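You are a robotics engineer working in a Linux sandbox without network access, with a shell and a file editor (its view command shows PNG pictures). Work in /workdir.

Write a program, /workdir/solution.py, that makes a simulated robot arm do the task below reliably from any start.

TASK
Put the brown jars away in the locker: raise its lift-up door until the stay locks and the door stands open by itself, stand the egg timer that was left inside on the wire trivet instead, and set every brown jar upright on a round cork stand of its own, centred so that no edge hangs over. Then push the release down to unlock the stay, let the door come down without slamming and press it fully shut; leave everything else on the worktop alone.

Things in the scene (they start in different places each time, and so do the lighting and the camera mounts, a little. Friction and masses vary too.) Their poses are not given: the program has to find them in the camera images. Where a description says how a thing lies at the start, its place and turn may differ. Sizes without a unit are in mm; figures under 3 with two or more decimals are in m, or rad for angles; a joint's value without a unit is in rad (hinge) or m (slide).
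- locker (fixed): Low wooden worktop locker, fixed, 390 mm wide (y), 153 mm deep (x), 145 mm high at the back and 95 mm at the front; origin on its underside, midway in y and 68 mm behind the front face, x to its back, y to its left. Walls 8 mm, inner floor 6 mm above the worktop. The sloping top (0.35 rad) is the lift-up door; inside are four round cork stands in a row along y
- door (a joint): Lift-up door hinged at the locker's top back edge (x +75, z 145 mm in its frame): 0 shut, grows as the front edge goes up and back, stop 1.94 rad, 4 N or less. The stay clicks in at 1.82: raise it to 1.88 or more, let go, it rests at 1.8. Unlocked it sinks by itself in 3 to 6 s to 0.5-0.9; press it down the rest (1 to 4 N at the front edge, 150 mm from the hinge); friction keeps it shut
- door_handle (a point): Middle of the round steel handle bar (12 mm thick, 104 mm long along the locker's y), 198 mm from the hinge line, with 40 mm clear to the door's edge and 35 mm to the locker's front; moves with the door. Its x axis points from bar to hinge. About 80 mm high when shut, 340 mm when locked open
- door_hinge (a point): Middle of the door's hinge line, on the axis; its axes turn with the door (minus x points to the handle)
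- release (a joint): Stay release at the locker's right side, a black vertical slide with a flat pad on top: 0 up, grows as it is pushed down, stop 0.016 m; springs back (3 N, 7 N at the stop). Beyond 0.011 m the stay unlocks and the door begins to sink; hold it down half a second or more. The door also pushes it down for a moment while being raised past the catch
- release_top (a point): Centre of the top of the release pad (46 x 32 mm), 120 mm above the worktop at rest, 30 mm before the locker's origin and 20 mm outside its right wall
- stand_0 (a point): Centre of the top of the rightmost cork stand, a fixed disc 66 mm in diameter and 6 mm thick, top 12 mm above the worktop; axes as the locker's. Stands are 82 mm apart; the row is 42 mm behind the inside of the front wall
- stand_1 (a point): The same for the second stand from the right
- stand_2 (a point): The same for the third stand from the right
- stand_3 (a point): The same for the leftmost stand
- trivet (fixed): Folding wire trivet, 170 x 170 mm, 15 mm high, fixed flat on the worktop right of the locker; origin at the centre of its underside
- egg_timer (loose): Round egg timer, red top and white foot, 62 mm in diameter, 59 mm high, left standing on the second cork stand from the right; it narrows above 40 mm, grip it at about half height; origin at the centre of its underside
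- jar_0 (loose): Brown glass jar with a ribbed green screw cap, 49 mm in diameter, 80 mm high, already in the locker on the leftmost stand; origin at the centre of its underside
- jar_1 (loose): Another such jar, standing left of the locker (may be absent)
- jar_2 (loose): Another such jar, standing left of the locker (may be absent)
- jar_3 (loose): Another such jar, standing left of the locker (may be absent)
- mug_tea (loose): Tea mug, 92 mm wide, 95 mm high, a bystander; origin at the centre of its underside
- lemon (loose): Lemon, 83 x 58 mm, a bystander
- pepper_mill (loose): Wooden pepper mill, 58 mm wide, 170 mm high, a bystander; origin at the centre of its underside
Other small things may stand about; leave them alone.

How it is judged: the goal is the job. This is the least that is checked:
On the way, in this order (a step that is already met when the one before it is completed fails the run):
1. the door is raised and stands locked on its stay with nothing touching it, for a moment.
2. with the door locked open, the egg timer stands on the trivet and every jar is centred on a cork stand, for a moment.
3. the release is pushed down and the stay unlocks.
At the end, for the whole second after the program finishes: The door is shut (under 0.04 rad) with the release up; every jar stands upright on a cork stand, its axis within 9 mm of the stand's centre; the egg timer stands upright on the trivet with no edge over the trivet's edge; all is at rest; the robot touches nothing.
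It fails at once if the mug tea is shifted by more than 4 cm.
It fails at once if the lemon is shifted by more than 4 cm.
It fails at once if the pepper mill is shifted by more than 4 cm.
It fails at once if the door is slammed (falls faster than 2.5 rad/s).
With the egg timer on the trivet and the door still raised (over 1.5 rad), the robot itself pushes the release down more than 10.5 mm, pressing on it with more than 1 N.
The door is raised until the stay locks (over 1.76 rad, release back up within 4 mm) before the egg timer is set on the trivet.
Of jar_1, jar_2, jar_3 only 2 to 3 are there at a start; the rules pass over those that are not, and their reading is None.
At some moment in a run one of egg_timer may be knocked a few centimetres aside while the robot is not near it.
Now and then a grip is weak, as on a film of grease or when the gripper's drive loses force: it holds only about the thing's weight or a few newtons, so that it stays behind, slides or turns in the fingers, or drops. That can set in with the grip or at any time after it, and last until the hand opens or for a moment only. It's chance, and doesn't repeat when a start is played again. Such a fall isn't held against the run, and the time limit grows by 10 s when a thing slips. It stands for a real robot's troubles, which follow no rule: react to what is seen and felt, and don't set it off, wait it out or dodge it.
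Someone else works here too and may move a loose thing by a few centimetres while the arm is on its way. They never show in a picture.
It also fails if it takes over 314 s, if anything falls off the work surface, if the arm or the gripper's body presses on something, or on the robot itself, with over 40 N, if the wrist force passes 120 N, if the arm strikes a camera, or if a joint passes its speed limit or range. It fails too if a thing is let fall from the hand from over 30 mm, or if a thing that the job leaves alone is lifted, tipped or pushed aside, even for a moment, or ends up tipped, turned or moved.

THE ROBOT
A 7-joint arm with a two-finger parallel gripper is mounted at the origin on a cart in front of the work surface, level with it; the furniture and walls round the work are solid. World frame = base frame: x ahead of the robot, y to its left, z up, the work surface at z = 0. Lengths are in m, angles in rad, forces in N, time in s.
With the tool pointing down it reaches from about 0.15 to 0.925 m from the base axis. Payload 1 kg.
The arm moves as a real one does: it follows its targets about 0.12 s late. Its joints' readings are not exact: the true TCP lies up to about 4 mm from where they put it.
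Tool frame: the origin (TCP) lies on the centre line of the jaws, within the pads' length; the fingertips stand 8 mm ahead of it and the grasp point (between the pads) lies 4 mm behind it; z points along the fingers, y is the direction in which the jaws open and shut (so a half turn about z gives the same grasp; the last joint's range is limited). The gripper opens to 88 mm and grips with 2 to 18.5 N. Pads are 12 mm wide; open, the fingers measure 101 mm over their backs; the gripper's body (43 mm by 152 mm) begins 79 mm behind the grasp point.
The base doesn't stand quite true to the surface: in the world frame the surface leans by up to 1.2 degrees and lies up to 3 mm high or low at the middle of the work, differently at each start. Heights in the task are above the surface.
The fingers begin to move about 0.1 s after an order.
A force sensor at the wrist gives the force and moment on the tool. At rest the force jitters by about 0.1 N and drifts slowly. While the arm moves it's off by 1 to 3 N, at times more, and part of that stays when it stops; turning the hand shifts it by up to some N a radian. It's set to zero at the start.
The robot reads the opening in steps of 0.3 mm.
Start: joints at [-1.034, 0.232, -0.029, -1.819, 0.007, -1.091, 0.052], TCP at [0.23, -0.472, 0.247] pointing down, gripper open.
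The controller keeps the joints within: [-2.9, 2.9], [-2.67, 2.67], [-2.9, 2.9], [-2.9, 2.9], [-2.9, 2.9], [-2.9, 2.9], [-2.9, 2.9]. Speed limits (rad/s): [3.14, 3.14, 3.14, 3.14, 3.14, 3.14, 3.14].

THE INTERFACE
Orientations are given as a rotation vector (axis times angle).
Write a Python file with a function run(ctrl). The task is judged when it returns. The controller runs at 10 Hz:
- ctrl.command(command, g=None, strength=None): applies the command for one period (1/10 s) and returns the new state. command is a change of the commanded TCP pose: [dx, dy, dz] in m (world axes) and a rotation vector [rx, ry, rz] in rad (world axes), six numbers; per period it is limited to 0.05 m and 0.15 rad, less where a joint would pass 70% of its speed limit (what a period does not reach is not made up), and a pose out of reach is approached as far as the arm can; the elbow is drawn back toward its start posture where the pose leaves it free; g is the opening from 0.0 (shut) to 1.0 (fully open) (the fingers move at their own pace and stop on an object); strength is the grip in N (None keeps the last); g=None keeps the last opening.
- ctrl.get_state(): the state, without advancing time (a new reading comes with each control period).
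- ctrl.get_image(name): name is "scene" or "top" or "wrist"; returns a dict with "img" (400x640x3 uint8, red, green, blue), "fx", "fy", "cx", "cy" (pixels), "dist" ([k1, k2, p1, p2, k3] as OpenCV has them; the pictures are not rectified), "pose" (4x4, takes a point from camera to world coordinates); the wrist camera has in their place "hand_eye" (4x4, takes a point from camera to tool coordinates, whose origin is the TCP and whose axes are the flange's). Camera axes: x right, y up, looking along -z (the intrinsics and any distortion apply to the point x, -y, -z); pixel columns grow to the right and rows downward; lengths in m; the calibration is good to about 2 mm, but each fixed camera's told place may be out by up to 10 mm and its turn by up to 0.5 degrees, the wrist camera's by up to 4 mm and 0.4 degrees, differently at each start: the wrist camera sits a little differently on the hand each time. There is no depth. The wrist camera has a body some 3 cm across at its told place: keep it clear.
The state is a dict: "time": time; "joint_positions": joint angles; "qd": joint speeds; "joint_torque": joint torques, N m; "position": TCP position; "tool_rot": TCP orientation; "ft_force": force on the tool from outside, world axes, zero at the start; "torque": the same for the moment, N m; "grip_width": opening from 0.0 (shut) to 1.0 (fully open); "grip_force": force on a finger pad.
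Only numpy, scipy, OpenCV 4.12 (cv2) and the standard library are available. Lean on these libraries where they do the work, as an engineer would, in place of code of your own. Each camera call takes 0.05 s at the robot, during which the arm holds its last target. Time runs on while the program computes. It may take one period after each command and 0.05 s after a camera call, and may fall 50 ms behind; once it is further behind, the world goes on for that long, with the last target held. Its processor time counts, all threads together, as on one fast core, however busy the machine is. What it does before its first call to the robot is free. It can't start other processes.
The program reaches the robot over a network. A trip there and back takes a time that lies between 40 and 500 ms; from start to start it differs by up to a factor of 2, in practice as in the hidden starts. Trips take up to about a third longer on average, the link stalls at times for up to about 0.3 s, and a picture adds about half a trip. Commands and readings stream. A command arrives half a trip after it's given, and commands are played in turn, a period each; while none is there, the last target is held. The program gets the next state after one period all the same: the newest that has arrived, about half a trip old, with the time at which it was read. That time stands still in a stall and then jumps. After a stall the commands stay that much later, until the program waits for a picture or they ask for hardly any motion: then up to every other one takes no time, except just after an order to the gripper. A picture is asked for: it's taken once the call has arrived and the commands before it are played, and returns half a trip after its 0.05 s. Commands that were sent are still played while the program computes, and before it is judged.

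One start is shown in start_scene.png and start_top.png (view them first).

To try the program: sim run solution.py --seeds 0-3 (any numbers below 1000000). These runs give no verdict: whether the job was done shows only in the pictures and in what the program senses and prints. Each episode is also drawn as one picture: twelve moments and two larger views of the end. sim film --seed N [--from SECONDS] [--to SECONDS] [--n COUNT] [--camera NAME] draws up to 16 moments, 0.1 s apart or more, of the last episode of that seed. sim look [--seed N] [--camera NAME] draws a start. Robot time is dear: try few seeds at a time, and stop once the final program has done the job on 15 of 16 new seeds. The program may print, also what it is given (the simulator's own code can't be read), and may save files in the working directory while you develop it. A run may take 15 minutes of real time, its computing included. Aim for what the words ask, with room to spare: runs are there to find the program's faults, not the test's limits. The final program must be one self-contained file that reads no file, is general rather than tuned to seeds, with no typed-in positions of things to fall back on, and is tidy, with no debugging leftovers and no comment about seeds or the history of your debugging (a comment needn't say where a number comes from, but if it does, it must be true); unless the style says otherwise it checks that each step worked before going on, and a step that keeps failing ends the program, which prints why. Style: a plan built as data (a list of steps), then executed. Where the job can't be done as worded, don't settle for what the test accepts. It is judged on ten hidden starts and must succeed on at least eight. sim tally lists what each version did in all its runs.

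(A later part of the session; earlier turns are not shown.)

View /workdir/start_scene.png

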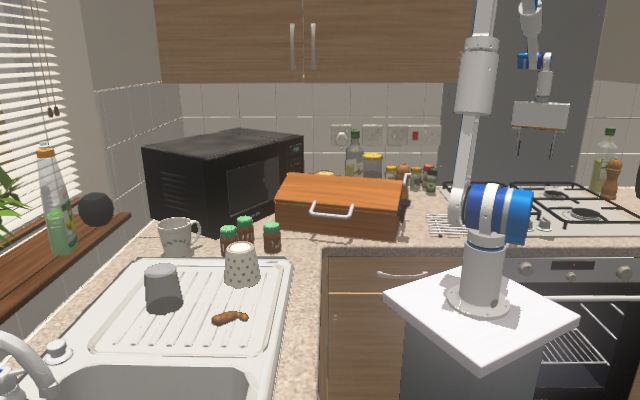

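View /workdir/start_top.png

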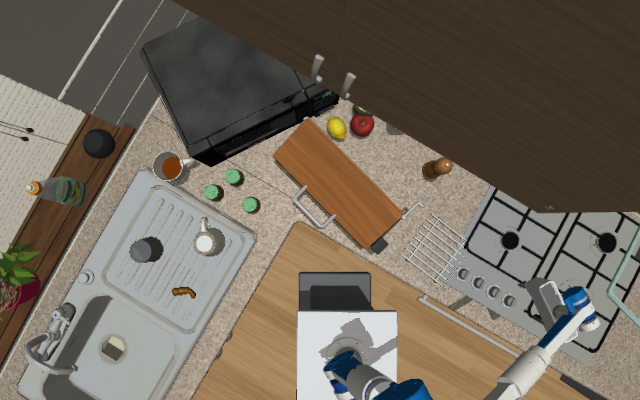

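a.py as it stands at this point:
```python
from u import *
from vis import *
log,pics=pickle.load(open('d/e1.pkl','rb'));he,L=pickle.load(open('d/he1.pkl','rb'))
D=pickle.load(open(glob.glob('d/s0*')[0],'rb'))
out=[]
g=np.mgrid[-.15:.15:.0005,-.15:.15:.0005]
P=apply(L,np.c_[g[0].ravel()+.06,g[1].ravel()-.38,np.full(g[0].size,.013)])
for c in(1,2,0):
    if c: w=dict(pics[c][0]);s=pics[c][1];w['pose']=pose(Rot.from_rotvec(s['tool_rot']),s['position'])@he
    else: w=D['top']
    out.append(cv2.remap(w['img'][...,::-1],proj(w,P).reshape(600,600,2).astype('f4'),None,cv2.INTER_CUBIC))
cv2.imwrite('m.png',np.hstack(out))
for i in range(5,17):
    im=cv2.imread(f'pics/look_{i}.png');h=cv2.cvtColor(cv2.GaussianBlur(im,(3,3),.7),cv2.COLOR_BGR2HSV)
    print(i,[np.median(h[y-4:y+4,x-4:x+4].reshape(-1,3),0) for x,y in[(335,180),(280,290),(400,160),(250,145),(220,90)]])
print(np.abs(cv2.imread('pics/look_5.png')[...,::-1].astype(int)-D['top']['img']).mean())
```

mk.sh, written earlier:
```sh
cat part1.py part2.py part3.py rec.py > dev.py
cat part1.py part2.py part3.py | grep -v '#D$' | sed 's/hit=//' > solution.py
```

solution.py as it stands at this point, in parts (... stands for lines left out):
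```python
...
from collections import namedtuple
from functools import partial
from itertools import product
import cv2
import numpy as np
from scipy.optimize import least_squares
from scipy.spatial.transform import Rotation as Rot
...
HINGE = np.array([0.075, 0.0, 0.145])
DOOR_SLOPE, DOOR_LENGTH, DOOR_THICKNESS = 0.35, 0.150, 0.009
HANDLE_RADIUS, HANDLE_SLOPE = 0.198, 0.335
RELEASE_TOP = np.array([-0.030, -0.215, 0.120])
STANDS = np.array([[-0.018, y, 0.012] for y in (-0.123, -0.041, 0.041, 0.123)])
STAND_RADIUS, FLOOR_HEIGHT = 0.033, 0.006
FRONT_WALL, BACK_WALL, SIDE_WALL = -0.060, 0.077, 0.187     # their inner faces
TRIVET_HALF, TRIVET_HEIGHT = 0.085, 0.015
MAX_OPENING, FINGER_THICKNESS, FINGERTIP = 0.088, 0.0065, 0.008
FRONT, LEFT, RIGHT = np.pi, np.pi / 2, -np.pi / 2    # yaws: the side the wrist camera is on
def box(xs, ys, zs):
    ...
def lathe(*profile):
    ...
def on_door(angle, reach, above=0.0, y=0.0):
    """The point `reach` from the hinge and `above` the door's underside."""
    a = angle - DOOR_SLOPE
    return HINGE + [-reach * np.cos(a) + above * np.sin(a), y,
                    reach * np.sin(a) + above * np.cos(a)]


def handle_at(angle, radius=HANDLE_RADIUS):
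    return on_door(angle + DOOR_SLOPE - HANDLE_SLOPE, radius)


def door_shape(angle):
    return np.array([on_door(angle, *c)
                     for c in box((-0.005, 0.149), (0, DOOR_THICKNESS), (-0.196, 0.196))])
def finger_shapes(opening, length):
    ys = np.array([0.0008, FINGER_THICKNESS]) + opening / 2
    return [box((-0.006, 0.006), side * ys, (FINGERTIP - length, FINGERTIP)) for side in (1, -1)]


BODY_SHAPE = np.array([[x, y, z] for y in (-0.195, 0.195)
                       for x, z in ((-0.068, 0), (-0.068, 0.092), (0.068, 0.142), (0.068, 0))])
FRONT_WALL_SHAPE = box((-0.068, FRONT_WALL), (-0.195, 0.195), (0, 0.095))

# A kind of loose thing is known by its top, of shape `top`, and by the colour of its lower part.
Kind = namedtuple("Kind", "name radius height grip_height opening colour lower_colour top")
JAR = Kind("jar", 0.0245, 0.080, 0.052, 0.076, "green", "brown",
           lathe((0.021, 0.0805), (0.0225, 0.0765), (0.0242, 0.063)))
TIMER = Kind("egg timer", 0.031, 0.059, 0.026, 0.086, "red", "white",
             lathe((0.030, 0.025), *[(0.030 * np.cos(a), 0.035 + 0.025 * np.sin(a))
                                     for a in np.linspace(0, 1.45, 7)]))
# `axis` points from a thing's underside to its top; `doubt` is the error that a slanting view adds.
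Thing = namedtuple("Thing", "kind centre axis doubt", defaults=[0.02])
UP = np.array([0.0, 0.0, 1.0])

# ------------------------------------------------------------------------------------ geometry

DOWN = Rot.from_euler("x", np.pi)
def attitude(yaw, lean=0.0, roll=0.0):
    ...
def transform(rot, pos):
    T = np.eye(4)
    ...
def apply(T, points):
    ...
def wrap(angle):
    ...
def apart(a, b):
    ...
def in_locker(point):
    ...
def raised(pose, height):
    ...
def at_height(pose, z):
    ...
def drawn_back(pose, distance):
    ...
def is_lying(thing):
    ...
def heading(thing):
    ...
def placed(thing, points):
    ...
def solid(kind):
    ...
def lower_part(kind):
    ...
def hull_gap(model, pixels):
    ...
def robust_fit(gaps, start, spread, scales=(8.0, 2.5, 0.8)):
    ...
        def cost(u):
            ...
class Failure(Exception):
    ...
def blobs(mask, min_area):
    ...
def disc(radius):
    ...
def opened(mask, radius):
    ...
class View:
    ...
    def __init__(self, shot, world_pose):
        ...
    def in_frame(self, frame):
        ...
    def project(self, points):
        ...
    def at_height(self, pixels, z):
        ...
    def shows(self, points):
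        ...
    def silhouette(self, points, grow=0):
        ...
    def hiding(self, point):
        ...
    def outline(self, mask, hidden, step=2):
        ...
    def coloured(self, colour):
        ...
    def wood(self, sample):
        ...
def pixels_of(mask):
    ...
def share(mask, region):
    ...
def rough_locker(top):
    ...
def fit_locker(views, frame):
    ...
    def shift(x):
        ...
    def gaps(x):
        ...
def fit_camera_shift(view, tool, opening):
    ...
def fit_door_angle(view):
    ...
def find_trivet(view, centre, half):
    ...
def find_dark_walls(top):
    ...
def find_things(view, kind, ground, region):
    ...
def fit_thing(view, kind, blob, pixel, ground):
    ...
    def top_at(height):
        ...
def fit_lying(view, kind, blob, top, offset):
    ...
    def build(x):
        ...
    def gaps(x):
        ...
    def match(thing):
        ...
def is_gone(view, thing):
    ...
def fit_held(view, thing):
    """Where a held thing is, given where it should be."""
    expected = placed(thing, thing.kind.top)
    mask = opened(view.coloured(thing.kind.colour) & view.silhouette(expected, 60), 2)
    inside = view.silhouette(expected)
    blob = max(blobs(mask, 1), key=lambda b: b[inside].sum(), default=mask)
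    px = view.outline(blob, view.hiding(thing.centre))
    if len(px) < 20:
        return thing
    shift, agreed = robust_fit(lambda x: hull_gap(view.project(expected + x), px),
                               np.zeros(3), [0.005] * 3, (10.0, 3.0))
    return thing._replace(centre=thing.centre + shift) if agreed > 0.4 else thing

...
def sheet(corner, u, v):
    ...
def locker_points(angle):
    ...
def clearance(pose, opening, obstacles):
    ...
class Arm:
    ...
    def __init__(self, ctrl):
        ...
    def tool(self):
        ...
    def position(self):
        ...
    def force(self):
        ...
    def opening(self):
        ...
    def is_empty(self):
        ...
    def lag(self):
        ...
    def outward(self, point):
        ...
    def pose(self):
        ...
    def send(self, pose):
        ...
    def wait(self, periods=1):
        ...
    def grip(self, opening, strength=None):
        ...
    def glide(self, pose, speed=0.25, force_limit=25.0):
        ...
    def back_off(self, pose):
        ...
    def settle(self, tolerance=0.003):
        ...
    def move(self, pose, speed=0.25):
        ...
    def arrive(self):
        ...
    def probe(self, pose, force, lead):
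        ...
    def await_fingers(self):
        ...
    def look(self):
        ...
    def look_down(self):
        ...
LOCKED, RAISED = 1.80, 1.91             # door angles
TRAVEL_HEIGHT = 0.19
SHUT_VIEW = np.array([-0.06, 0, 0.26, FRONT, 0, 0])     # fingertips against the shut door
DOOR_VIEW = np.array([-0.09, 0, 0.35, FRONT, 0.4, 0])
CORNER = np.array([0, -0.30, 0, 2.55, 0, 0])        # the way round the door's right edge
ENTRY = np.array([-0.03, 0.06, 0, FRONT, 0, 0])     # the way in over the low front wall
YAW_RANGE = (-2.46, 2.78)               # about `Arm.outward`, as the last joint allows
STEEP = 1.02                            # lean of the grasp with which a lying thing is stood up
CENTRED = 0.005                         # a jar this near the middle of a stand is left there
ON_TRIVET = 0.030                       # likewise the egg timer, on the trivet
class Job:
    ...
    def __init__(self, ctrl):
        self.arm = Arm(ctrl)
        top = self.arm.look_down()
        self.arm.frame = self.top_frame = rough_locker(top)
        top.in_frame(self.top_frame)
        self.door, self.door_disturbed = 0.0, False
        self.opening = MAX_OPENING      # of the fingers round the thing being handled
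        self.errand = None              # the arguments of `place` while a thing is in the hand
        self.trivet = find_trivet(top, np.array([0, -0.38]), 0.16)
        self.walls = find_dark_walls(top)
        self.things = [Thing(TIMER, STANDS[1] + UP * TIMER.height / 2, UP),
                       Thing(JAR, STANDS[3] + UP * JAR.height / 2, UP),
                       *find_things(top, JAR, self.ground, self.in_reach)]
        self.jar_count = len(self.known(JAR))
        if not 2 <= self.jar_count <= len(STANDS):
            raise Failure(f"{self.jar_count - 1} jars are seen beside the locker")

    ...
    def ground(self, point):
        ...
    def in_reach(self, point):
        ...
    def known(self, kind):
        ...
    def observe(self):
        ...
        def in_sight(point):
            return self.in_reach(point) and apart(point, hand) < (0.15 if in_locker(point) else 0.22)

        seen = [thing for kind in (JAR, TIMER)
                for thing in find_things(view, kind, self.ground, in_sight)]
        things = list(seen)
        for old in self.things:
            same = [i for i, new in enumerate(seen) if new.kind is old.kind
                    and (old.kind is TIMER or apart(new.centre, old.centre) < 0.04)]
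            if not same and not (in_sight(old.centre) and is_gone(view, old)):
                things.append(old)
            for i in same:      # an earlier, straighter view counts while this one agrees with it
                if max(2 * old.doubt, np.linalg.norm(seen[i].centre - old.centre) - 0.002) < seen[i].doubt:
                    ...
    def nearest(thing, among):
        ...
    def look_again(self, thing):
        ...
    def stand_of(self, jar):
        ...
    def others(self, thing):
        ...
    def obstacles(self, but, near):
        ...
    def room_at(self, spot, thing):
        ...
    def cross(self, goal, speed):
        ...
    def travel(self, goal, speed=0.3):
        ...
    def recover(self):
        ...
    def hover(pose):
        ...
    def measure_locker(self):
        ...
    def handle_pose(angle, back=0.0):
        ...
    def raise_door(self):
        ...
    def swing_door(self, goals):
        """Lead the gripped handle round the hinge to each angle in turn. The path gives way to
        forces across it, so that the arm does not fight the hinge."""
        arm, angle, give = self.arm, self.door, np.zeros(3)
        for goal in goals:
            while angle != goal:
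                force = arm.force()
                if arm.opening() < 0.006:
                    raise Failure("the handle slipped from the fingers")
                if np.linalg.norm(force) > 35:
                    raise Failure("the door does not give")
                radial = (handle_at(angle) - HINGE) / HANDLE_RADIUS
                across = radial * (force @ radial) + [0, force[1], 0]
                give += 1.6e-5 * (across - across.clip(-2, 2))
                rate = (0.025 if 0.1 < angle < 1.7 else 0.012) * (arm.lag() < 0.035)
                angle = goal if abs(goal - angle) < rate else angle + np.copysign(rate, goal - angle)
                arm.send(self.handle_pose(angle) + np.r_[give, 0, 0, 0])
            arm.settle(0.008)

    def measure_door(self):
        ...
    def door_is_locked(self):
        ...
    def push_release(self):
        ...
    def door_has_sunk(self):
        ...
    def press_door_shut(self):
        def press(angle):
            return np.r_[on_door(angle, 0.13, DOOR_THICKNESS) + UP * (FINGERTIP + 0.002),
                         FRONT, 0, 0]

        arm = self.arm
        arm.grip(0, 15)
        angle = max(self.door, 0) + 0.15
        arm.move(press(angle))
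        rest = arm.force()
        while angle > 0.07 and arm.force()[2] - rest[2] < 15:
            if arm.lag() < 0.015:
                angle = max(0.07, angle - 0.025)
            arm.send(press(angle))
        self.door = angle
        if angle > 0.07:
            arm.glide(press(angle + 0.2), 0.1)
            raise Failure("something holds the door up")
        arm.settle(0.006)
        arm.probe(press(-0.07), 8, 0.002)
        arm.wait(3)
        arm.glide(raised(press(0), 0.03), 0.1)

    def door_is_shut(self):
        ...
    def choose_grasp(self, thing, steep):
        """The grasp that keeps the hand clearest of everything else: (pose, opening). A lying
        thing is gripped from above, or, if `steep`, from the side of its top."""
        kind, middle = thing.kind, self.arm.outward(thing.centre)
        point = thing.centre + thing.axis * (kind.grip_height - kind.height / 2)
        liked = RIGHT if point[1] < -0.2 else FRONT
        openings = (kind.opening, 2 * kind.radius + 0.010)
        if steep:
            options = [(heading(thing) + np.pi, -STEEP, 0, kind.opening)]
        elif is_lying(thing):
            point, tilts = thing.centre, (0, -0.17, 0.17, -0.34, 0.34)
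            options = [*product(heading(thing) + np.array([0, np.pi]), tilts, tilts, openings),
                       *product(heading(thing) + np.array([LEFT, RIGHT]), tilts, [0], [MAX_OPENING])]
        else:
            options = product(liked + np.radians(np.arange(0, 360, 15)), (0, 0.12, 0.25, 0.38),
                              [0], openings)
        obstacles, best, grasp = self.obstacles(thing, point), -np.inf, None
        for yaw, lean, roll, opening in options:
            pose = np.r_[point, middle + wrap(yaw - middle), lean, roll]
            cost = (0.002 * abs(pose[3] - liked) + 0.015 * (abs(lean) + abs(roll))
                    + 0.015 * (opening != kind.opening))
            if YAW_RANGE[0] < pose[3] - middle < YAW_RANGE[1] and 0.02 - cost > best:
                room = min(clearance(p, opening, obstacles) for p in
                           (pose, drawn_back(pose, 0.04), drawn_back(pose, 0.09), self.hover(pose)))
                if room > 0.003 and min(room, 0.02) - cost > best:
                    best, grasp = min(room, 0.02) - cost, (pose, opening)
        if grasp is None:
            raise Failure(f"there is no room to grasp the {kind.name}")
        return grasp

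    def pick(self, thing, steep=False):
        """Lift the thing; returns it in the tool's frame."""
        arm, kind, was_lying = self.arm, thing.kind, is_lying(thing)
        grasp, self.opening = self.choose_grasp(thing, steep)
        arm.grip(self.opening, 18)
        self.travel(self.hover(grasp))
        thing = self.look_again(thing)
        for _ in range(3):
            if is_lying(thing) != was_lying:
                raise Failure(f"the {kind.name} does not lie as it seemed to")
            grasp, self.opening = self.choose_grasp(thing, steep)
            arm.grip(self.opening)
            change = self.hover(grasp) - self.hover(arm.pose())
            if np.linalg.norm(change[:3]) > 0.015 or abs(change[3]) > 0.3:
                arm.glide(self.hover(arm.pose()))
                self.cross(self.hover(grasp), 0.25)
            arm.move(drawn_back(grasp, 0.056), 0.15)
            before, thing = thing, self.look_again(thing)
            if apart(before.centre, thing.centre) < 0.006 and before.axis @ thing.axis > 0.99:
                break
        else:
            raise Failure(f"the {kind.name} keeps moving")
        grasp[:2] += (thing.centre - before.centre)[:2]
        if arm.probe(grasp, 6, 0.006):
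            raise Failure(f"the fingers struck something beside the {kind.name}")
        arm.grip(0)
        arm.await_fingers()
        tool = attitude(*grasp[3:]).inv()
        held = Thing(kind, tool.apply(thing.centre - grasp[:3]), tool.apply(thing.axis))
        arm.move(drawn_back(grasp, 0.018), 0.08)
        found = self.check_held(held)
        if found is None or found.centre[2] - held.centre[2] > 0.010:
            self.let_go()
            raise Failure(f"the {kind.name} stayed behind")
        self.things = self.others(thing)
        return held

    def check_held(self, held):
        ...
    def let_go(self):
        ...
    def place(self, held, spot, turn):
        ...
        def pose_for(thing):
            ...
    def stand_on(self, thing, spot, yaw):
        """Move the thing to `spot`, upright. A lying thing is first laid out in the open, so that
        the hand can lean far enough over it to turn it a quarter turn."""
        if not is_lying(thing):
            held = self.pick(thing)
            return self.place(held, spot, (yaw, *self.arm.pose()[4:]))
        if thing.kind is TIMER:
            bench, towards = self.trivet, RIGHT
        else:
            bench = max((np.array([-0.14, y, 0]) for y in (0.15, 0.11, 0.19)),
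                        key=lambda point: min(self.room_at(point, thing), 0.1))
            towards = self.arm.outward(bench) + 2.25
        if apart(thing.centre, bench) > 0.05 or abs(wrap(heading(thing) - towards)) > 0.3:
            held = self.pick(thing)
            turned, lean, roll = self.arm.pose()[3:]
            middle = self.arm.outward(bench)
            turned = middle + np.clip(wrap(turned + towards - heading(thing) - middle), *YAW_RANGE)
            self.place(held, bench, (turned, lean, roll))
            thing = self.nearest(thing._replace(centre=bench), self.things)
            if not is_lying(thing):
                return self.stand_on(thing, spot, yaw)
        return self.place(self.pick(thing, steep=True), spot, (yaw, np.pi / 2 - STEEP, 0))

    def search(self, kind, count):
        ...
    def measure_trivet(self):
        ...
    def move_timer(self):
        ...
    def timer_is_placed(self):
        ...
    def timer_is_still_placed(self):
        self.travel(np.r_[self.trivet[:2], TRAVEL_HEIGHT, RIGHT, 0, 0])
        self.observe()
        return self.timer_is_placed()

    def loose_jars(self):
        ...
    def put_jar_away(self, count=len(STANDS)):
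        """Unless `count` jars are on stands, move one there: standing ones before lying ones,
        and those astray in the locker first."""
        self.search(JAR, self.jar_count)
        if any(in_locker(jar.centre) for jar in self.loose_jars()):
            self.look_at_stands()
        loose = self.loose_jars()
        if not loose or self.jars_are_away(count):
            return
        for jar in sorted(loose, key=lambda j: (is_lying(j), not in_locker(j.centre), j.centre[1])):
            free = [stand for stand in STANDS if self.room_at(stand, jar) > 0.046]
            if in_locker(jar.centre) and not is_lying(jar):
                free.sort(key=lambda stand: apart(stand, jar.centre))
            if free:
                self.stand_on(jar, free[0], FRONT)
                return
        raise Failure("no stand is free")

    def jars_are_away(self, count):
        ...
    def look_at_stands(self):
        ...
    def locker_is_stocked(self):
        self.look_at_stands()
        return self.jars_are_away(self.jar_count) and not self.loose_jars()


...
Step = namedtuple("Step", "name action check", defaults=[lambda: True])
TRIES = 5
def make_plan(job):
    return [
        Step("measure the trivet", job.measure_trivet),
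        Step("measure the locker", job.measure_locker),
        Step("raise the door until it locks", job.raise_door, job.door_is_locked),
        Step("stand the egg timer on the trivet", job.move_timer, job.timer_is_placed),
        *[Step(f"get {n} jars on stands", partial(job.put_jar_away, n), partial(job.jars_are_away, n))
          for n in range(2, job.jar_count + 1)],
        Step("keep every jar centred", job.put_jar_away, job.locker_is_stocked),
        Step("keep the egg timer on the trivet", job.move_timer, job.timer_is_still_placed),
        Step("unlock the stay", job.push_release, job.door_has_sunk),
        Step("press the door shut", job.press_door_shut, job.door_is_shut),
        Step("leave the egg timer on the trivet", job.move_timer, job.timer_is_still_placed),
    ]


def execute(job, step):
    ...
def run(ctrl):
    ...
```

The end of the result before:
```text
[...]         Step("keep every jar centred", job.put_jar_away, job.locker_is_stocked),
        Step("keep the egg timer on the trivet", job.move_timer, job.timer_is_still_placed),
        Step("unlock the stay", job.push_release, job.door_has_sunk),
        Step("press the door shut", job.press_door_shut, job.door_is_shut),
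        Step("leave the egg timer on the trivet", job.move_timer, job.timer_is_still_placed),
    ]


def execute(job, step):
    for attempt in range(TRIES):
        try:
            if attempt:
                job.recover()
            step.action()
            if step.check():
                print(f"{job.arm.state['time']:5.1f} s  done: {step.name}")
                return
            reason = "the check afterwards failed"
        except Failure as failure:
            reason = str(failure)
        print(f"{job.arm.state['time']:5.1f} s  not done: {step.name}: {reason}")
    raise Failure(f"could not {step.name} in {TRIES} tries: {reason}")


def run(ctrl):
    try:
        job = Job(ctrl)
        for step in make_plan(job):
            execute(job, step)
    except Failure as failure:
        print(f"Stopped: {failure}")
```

```bash
cd /workdir; python - <<'E'
s=open('part1.py').read()
s=s.replace('''def handle_at(angle, radius=HANDLE_RADIUS):
    return on_door(angle + DOOR_SLOPE - HANDLE_SLOPE, radius)''','''def handle_at(angle):
    return on_door(angle + DOOR_SLOPE - HANDLE_SLOPE, HANDLE_RADIUS)''')
s=s.replace("# `axis` points from a thing's underside to its top; `doubt` is the error that a slanting view adds.","# `axis` points from a thing's underside to its top; `doubt` is the error a slanting view adds.")
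s=s.replace('"""Where a held thing is, given where it should be."""','"""Where a held thing is, given where it should be; unchanged if the picture is unclear."""')
open('part1.py','w').write(s)
s=open('part3.py').read()
s=s.replace('''        self.arm.frame = self.top_frame = rough_locker(top)
        top.in_frame(self.top_frame)''','''        self.arm.frame = rough_locker(top)
        top.in_frame(self.arm.frame)''')
s=s.replace('''        self.things = [Thing(TIMER, STANDS[1]''','''        # The task says where the two things in the shut locker start: the first places to look.
        self.things = [Thing(TIMER, STANDS[1]''')
s=s.replace('''        for goal in goals:
            while angle != goal:
''','''        deadline = arm.state["time"] + 30
        for goal in goals:
            while angle != goal:
''').replace("if np.linalg.norm(force) > 35:",'if np.linalg.norm(force) > 35 or arm.state["time"] > deadline:')
s=s.replace("angle = goal if abs(goal - angle) < rate else angle + np.copysign(rate, goal - angle)","angle = np.clip(goal, angle - rate, angle + rate)")
s=s.replace('''        rest = arm.force()
        while angle > 0.07 and arm.force()[2] - rest[2] < 15:''','''        rest, deadline = arm.force(), arm.state["time"] + 20
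        while angle > 0.07 and arm.force()[2] - rest[2] < 15 and arm.state["time"] < deadline:''')
s=s.replace('''held.centre[2] > 0.010:
            self.let_go()''','''held.centre[2] > 0.010:
            if found is not None:
                arm.probe(grasp, 3, 0.002)
            self.let_go()''')
s=s.replace('''        self.travel(np.r_[self.trivet[:2], TRAVEL_HEIGHT, RIGHT, 0, 0])
        self.observe()''','''        self.travel(np.r_[self.trivet[:2], TRAVEL_HEIGHT, RIGHT, 0, 0])
        self.things = self.known(JAR)
        self.observe()''')
s=s.replace('''        self.look_at_stands()
        return self.jars_are_away(self.jar_count) and''','''        self.things = [thing for thing in self.things if not in_locker(thing.centre)]
        self.look_at_stands()
        offsets = [min(apart(jar.centre, stand) for stand in STANDS) for jar in self.known(JAR)]
        print("         jars off centre by", *(f"{1000 * offset:.1f}" for offset in offsets), "mm")
        return self.jars_are_away(self.jar_count) and''')
s=s.replace('''                if max(2 * old.doubt, np.linalg.norm(seen[i].centre - old.centre) - 0.002) < seen[i].doubt:''','''                change = np.linalg.norm(seen[i].centre - old.centre)
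                if max(2 * old.doubt, change - 0.002) < seen[i].doubt:''')
s=s.replace('''            options = [*product(heading(thing) + np.array([0, np.pi]), tilts, tilts, openings),
                       *product(heading(thing) + np.array([LEFT, RIGHT]), tilts, [0], [MAX_OPENING])]''','''            across, endwise = heading(thing) + np.array([[0, np.pi], [LEFT, RIGHT]])
            options = [*product(across, tilts, tilts, openings),
                       *product(endwise, tilts, [0], [MAX_OPENING])]''')
s=s.replace('''        *[Step(f"get {n} jars on stands", partial(job.put_jar_away, n), partial(job.jars_are_away, n))
          for n in range(2, job.jar_count + 1)],''','''        *[Step(f"get {n} jars on stands", partial(job.put_jar_away, n),
               partial(job.jars_are_away, n)) for n in range(2, job.jar_count + 1)],''')
s=s.replace('''            return self.place(held, spot, (yaw, *self.arm.pose()[4:]))
''','''            self.place(held, spot, (yaw, *self.arm.pose()[4:]))
            return
''').replace('''            if not is_lying(thing):
                return self.stand_on(thing, spot, yaw)
        return self.place(self.pick(thing, steep=True), spot, (yaw, np.pi / 2 - STEEP, 0))''','''        if is_lying(thing):
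            self.place(self.pick(thing, steep=True), spot, (yaw, np.pi / 2 - STEEP, 0))
        else:
            self.stand_on(thing, spot, yaw)''')
s=s.replace('''        self.trivet = find_trivet(top, np.array([0, -0.38]), 0.16)''','''        self.trivet = find_trivet(top, np.array([0, -0.38]), 0.16)      # right of the locker''')
open('part3.py','w').write(s)
E
sh mk.sh; awk 'length>100{print FILENAME": "FNR": "$0}' solution.py; grep -n "_dbg\|#D\|_r\b" solution.py; sed -n '/^def fit_thing/,/^def is_gone/p;/^class Arm/,/def raise_door/p' solution.py
```

```bash
cd /workdir; sim run solution.py --seeds 100-103
```

```text
solution.py: 733:             return self.in_reach(point) and apart(point, hand) < (0.15 if in_locker(point) else 0.22)
def fit_thing(view, kind, blob, pixel, ground):
    """The standing or lying thing whose coloured top fills the blob round `pixel`, or None."""
    def top_at(height):
        return view.at_height(pixel, height + ground(view.at_height(pixel, height)[0]))[0]

    middle = kind.top[:, 2].min() / 2 + kind.top[:, 2].max() / 2
    hidden = view.hiding(top_at(middle))
    px = view.outline(blob, hidden)
    if len(px) < 12:
        return None
    base, _ = robust_fit(lambda x: hull_gap(view.project(kind.top + x), px),
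                         top_at(middle) - UP * middle, [0.02, 0.02, 0.0004], (4.0, 1.5))
    thing = Thing(kind, base + UP * kind.height / 2, UP)
    filled = share(blob, view.silhouette(kind.top + base, -1) & ~hidden)
    if filled < 0.93 and view.shows(kind.top + base) > 0.8:
        lying = fit_lying(view, kind, blob, top_at(kind.radius), middle - kind.height / 2)
        thing = lying or (thing if filled > 0.85 else None)
    elif filled < 0.85:
        thing = None
    slant = apart(base, view.pose[:3, 3]) - 0.06
    return thing and thing._replace(doubt=0.025 * max(slant, 0.01))


def fit_lying(view, kind, blob, top, offset):
    """The lying thing whose top, `offset` from its centre, is near the point `top`, fitted to
    the outlines of the top and of the whole; None if no such thing fills the picture there."""
    hidden = view.hiding(top)
    lower = view.coloured(kind.lower_colour) & view.silhouette(top + lathe((kind.height, 0)), 6)
    joined = cv2.morphologyEx((opened(lower, 1) | blob).astype(np.uint8), cv2.MORPH_CLOSE, disc(4))
    whole = max(blobs(joined, 1), key=lambda b: (b & blob).sum())
    top_px, whole_px = view.outline(blob, hidden), view.outline(whole, hidden, 3)
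    shapes = kind.top, np.r_[lower_part(kind), kind.top]

    def build(x):
        axis = np.array([np.cos(x[3]), np.sin(x[3]), 0])
        return Thing(kind, x[:3] - offset * axis, axis)

    def gaps(x):
        return np.concatenate([hull_gap(view.project(placed(build(x), shape)), px)
                               for shape, px in zip(shapes, (top_px, whole_px))])

    def match(thing):
        above, every = (view.silhouette(placed(thing, shape)) & ~hidden for shape in shapes)
        return min(share(above, blob), share(whole, above), share(whole, every & ~above))

    start = max((np.r_[top, turn] for turn in np.radians(np.arange(0, 360, 15))),
                key=lambda x: match(build(x)))
    thing = build(robust_fit(gaps, start, [0.01, 0.01, 0.001, 0.3], (4.0, 1.5))[0])
    return thing if match(thing) > 0.5 else None


def is_gone(view, thing):
class Arm:
    """Streams poses, given in `frame`, to the controller and takes the wrist pictures."""

    def __init__(self, ctrl):
        self.ctrl, self.state = ctrl, ctrl.get_state()
        self.frame = np.eye(4)
        self.camera_shift = np.zeros(3)
        self.carrying = False
        self.target = self.tool()       # the commanded pose, in the world

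    def tool(self):
        return transform(Rot.from_rotvec(self.state["tool_rot"]), self.state["position"])

    def position(self):
        return apply(np.linalg.inv(self.frame), self.state["position"])

    def force(self):
        return self.state["ft_force"] @ self.frame[:3, :3]

    def opening(self):
        return self.state["grip_width"] * MAX_OPENING

    def is_empty(self):
        """Whether the fingers have closed further than any loose thing would let them."""
        return self.opening() < 0.025

    def lag(self):
        return np.linalg.norm(self.target[:3, 3] - self.state["position"])

    def outward(self, point):
        """The yaw that puts the last joint in the middle of its range at `point`."""
        x, y, _ = apply(self.frame, point[:3])
        return np.arctan2(y, x) - np.arctan2(self.frame[1, 0], self.frame[0, 0])

    def pose(self):
        """The commanded pose, its yaw on the turn that the last joint is on."""
        T = np.linalg.inv(self.frame) @ self.target
        yaw, lean, roll = (Rot.from_matrix(T[:3, :3]) * DOWN.inv()).as_euler("ZYX")
        middle = self.outward(T[:3, 3])
        return np.r_[T[:3, 3], middle + wrap(yaw - middle), lean, roll]

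    def send(self, pose):
        goal = self.frame @ transform(attitude(*pose[3:]), pose[:3])
        turn = Rot.from_matrix(goal[:3, :3] @ self.target[:3, :3].T).as_rotvec()
        self.state = self.ctrl.command(np.r_[goal[:3, 3] - self.target[:3, 3], turn])
        self.target = goal

    def wait(self, periods=1):
        for _ in range(periods):
            self.state = self.ctrl.command(np.zeros(6))

    def grip(self, opening, strength=None):
        """Order an opening; returns at once."""
        self.state = self.ctrl.command(np.zeros(6), min(opening / MAX_OPENING, 1.0), strength)

    def glide(self, pose, speed=0.25, force_limit=25.0):
        """Stream a straight move that eases in and out; `speed` is its peak."""
        start, load = self.pose(), np.linalg.norm(self.force())
        way = np.asarray(pose, float) - start
        length = np.linalg.norm(way[:3])
        joint_travel = abs(way[3]) + 2.6 * np.abs(way[4:]).sum() + 2.2 * length
        steps = int(np.pi / 2 * max(length / speed, joint_travel / 1.8) / 0.1) + 3
        for u in np.linspace(0, np.pi, steps + 1)[1:]:
            self.send(start + way * (1 - np.cos(u)) / 2)
            if np.linalg.norm(self.force()) > max(force_limit, load + 10):
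                self.back_off(start)
                raise Failure("the hand ran into something")
            if self.carrying and self.is_empty():
                self.carrying = False
                raise Failure("the thing slipped from the fingers")

    def back_off(self, pose):
        """Take back the commands that the arm has not followed and go 2 cm towards `pose`."""
        here = np.r_[self.position(), self.pose()[3:]]
        away = pose[:3] - here[:3]
        here[:3] += away * min(1.0, 0.02 / (np.linalg.norm(away) + 1e-9))
        self.glide(here, force_limit=np.inf)
        self.wait(8)

    def settle(self, tolerance=0.003):
        """Wait until the arm has come to rest; False if that is not at its target."""
        before, calm = self.state, 0
        for _ in range(25):
            self.wait()
            if self.state["time"] > before["time"]:
                moved = np.linalg.norm(self.state["position"] - before["position"])
                turned = Rot.from_matrix(self.target[:3, :3].T @ self.tool()[:3, :3]).magnitude()
                there = self.lag() < tolerance and turned < 4 * tolerance
                calm = calm + 1 if there and moved < 0.0005 else 0
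                before = self.state
            if calm == 2:
                return True
        return False

    def move(self, pose, speed=0.25):
        self.glide(pose, speed)
        self.arrive()

    def arrive(self):
        """Come to rest at the target, making up for commands that the controller cut short."""
        pose = self.pose()
        for _ in range(3):
            if self.settle():
                return
            self.target = self.tool()
            self.glide(pose, 0.1)
        raise Failure("the arm does not reach its pose")

    def probe(self, pose, force, lead):
        """From rest, creep towards `pose` until pushed back with `force`; True if that happens.
        The command never leads the last reading by more than `lead`, which bounds the force
        however late the readings are."""
        start, origin, rest = self.pose(), self.position(), self.force()
        way = np.asarray(pose, float) - start
        length = np.linalg.norm(way[:3])
        sent, deadline = 0.0, self.state["time"] + 3 + 1.2 * length / lead
        while self.state["time"] < deadline:
            done = np.dot(self.position() - origin, way[:3]) / length
            if np.dot(rest - self.force(), way[:3]) / length > force:
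                self.send(start + way * min(sent, done + 0.0003) / length)
                return True
            if done > length - 0.001:
                return False
            sent = min(length, sent + lead / 3, max(sent, done + lead))
            self.send(start + way * sent / length)
        return True

    def await_fingers(self):
        """Wait until the fingers have moved and stopped; returns the opening."""
        first, before, calm = self.opening(), self.state, 0
        for _ in range(25):
            self.wait()
            if self.state["time"] > before["time"]:
                still = abs(self.state["grip_width"] - before["grip_width"]) < 0.008
                calm = calm + 1 if still and abs(self.opening() - first) > 0.003 else 0
                before = self.state
            if calm == 2:
                break
        return self.opening()

    def look(self):
        shot = self.ctrl.get_image("wrist")
        self.wait()
        tool = self.tool()
        view = View(shot, tool @ transform(Rot.identity(), self.camera_shift) @ shot["hand_eye"])
        view.in_frame(tool)
        inner = self.opening() / 2
        for side, finger in zip((1, -1), finger_shapes(self.opening(), 0.04)):
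            root = box((-0.012, 0.012), (side * inner, side * (inner + 0.012)), (-0.045, -0.08))
            carriage = box((-0.016, 0.016), (side * inner, side * (inner + 0.06)), (-0.068, -0.09))
            view.hidden |= view.silhouette(np.r_[finger, root], 4) | view.silhouette(carriage, 4)
        view.hidden |= view.silhouette(box((-0.022, 0.022), (-0.09, 0.09), (-0.087, -0.11)), 4)
        return view.in_frame(self.frame)

    def look_down(self):
        shot = self.ctrl.get_image("top")
        return View(shot, shot["pose"])

# ------------------------------------------------------------------------------------- the job

LOCKED, RAISED = 1.80, 1.91             # door angles
TRAVEL_HEIGHT = 0.19
SHUT_VIEW = np.array([-0.06, 0, 0.26, FRONT, 0, 0])     # fingertips against the shut door
DOOR_VIEW = np.array([-0.09, 0, 0.35, FRONT, 0.4, 0])
CORNER = np.array([0, -0.30, 0, 2.55, 0, 0])        # the way round the door's right edge
ENTRY = np.array([-0.03, 0.06, 0, FRONT, 0, 0])     # the way in over the low front wall
YAW_RANGE = (-2.46, 2.78)               # about `Arm.outward`, as the last joint allows
STEEP = 1.02                            # lean of the grasp with which a lying thing is stood up
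CENTRED = 0.005                         # a jar this near the middle of a stand is left there
ON_TRIVET = 0.030                       # likewise the egg timer, on the trivet


class Job:
    """What is known of the scene, and the actions and checks that the plan is made of."""

    def __init__(self, ctrl):
        self.arm = Arm(ctrl)
        top = self.arm.look_down()
        self.arm.frame = rough_locker(top)
        top.in_frame(self.arm.frame)
        self.door, self.door_disturbed = 0.0, False
        self.opening = MAX_OPENING      # of the fingers round the thing being handled
        self.errand = None              # the arguments of `place` while a thing is in the hand
        self.trivet = find_trivet(top, np.array([0, -0.38]), 0.16)      # right of the locker
        self.walls = find_dark_walls(top)
        # The task says where the two things in the shut locker start: the first places to look.
        self.things = [Thing(TIMER, STANDS[1] + UP * TIMER.height / 2, UP),
                       Thing(JAR, STANDS[3] + UP * JAR.height / 2, UP),
                       *find_things(top, JAR, self.ground, self.in_reach)]
        self.jar_count = len(self.known(JAR))
        if not 2 <= self.jar_count <= len(STANDS):
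            raise Failure(f"{self.jar_count - 1} jars are seen beside the locker")

    # ---- what is where

    def ground(self, point):
        if in_locker(point):
            on_one = min(apart(point, stand) for stand in STANDS) < STAND_RADIUS
            across_two = abs(point[0] - STANDS[0, 0]) < 0.018 and abs(point[1]) < STANDS[-1, 1]
            return STANDS[0, 2] if on_one or across_two else FLOOR_HEIGHT
        return TRIVET_HEIGHT if apart(point, self.trivet) < TRIVET_HALF else 0.0

    def in_reach(self, point):
        """Whether a thing of ours can be there; others like it stand behind the locker."""
        return (in_locker(point) or apart(point, self.trivet) < 0.15
                or (-0.45 < point[0] < 0.04 and -0.5 < point[1] < 0.5))

    def known(self, kind):
        return [thing for thing in self.things if thing.kind is kind]

    def observe(self):
        """Bring what is known of the things in the wrist camera's view up to date."""
        view, hand = self.arm.look(), self.arm.position()

        def in_sight(point):
            return self.in_reach(point) and apart(point, hand) < (0.15 if in_locker(point) else 0.22)

        seen = [thing for kind in (JAR, TIMER)
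                for thing in find_things(view, kind, self.ground, in_sight)]
        things = list(seen)
        for old in self.things:
            same = [i for i, new in enumerate(seen) if new.kind is old.kind
                    and (old.kind is TIMER or apart(new.centre, old.centre) < 0.04)]
            if not same and not (in_sight(old.centre) and is_gone(view, old)):
                things.append(old)
            for i in same:      # an earlier, straighter view counts while this one agrees with it
                change = np.linalg.norm(seen[i].centre - old.centre)
                if max(2 * old.doubt, change - 0.002) < seen[i].doubt:
                    things[i] = old
        self.things = things
        return seen

    @staticmethod
    def nearest(thing, among):
        close = [t for t in among if t.kind is thing.kind and apart(t.centre, thing.centre) < 0.08]
        if not close:
            raise Failure(f"the {thing.kind.name} is not where it was")
        return min(close, key=lambda t: apart(t.centre, thing.centre))

    def look_again(self, thing):
        return self.nearest(thing, self.observe())

    def stand_of(self, jar):
        """The index of the stand that the jar is centred on, or None."""
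        return next((i for i, stand in enumerate(STANDS)
                     if apart(jar.centre, stand) < CENTRED + min(jar.doubt, 0.005)
                     and not is_lying(jar)), None)

    def others(self, thing):
        return [t for t in self.things
                if t.kind is not thing.kind or apart(t.centre, thing.centre) > 0.02]

    def obstacles(self, but, near):
        others = [placed(t, solid(t.kind)) for t in self.others(but)]
        points = np.concatenate([locker_points(self.door), self.walls, *others])
        return points[np.linalg.norm(points[:, :2] - near[:2], axis=1) < 0.25]

    def room_at(self, spot, thing):
        """How far the other things are from `spot`."""
        return min([np.linalg.norm((placed(t, solid(t.kind)) - spot)[:, :2], axis=1).min()
                    for t in self.others(thing)], default=1.0)

    # ---- moving about

    def cross(self, goal, speed):
        """Move to `goal` at its height, keeping the turning hand away from the open door."""
        arm, start = self.arm, self.arm.pose()
        if (start[1] < -0.2) != (goal[1] < -0.2):
            arm.glide(at_height(CORNER, goal[2]), speed)
        elif goal[1] > -0.2 and abs(goal[3] - start[3]) > 0.9:
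            for pose in (start, goal):
                arm.glide(np.r_[min(pose[0], -0.08), pose[1:]], speed)
        arm.glide(goal, speed)

    def travel(self, goal, speed=0.3):
        """Go to `goal` above everything that stands on the worktop."""
        arm, start = self.arm, self.arm.pose()
        height = max(TRAVEL_HEIGHT, goal[2], 0.31 if 0.2 < self.door < 1.7 else 0)
        if start[2] < height - 0.035:
            arm.glide(at_height(start, height), speed)
        self.cross(at_height(goal, height), speed)
        if goal[2] < height:
            arm.glide(goal, speed)
        arm.arrive()

    def recover(self):
        """After a failed try: deliver what is still in the hand, or else rise."""
        arm = self.arm
        arm.wait(8)
        arm.target = arm.tool()
        if self.errand and not arm.is_empty():
            self.place(*self.errand)
            return
        dropped = self.errand is not None
        if dropped:
            self.let_go()
        if arm.pose()[2] < TRAVEL_HEIGHT - 0.01:
            arm.move(self.hover(arm.pose()), 0.1)
        if dropped:
            self.observe()

    @staticmethod
    def hover(pose):
        """The pose at travel height from which the hand comes down to `pose`."""
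        return at_height(drawn_back(pose, np.clip(TRAVEL_HEIGHT - pose[2], 0, 0.15)), TRAVEL_HEIGHT)

    # ---- the locker and its door

    def measure_locker(self):
        arm = self.arm
        arm.glide([-0.07, -0.2, 0.26, 0.5, 0, 0], 0.3)
        arm.move(SHUT_VIEW, 0.3)
        arm.camera_shift += fit_camera_shift(arm.look(), arm.tool(), arm.opening())
        above = arm.look()
        arm.frame = fit_locker([above], arm.frame)
        arm.move(self.handle_pose(0, 0.12))
        arm.frame = fit_locker([above, arm.look()], arm.frame)

    @staticmethod
    def handle_pose(angle, back=0.0):
        """Jaws across the bar, from above and in front, or `back` short of that."""
        return drawn_back(np.r_[handle_at(angle), LEFT, 0, -0.7], back - 0.006)

    def raise_door(self):
```

```text
seed 100: ran (195.02 s, 0.28 s of it while the program computed)
  peaks (forces smoothed over 0.04 s; joint_speed as a share of its limit): {'wrist_N': 17.74, 'joint_speed': 0.63}; upsets: ['egg_timer knocked at 19.9 s']
  printed:
      2.9 s  done: measure the trivet
     13.2 s  done: measure the locker
     36.2 s  done: raise the door until it locks
     61.5 s  done: stand the egg timer on the trivet
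     87.1 s  done: get 2 jars on stands
    102.6 s  not done: get 3 jars on stands: the jar stayed behind
    124.3 s  done: get 3 jars on stands
    144.6 s  done: get 4 jars on stands
             jars off centre by 0.6 1.8 1.9 0.5 mm
    147.8 s  done: keep every jar centred
    156.5 s  done: keep the egg timer on the trivet
    174.2 s  done: unlock the stay
    184.2 s  done: press the door shut
    193.7 s  done: leave the egg timer on the trivet
seed 101: ran (166.16 s, 0.35 s of it while the program computed)
  peaks (forces smoothed over 0.04 s; joint_speed as a share of its limit): {'wrist_N': 18.18, 'joint_speed': 0.69}; upsets: ['egg_timer knocked at 32.3 s']
  printed:
      2.8 s  done: measure the trivet
     13.5 s  done: measure the locker
     36.3 s  done: raise the door until it locks
     62.4 s  done: stand the egg timer on the trivet
     93.6 s  done: get 2 jars on stands
    115.0 s  done: get 3 jars on stands
             jars off centre by 0.2 1.8 2.9 mm
    118.3 s  done: keep every jar centred
    127.1 s  done: keep the egg timer on the trivet
    145.1 s  done: unlock the stay
    155.3 s  done: press the door shut
    164.8 s  done: leave the egg timer on the trivet
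seed 102: ran (183.08 s, 0.32 s of it while the program computed)
  peaks (forces smoothed over 0.04 s; joint_speed as a share of its limit): {'wrist_N': 21.52, 'joint_speed': 0.63}; upsets: ['jar_1 was moved 26 mm at 14.6 s', 'egg_timer knocked at 64.9 s']
  printed:
      3.1 s  done: measure the trivet
     13.7 s  done: measure the locker
     36.8 s  done: raise the door until it locks
     61.2 s  done: stand the egg timer on the trivet
     88.9 s  done: get 2 jars on stands
    112.5 s  done: get 3 jars on stands
             jars off centre by 0.7 1.5 3.2 mm
    116.0 s  done: keep every jar centred
    124.8 s  not done: keep the egg timer on the trivet: the check afterwards failed
    143.6 s  done: keep the egg timer on the trivet
    161.9 s  done: unlock the stay
    172.3 s  done: press the door shut
    181.7 s  done: leave the egg timer on the trivet
seed 103: ran (163.36 s, 0.31 s of it while the program computed)
  peaks (forces smoothed over 0.04 s; joint_speed as a share of its limit): {'wrist_N': 16.92, 'joint_speed': 0.66}; upsets: ['jar_1 was moved 18 mm at 12.5 s', 'egg_timer knocked at 35.3 s']
  printed:
      3.0 s  done: measure the trivet
     13.3 s  done: measure the locker
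     36.7 s  done: raise the door until it locks
     64.3 s  done: stand the egg timer on the trivet
     91.9 s  done: get 2 jars on stands
    112.7 s  done: get 3 jars on stands
             jars off centre by 0.6 1.4 1.1 mm
    116.0 s  done: keep every jar centred
    124.7 s  done: keep the egg timer on the trivet
    142.6 s  done: unlock the stay
    152.6 s  done: press the door shut
    162.0 s  done: leave the egg timer on the trivet
seed 100 drawn, picture: /workdir/pics/film_19_100.png
seed 101 drawn, picture: /workdir/pics/film_19_101.png
seed 102 drawn, picture: /workdir/pics/film_19_102.png
seed 103 drawn, picture: /workdir/pics/film_19_103.png
4 run
```

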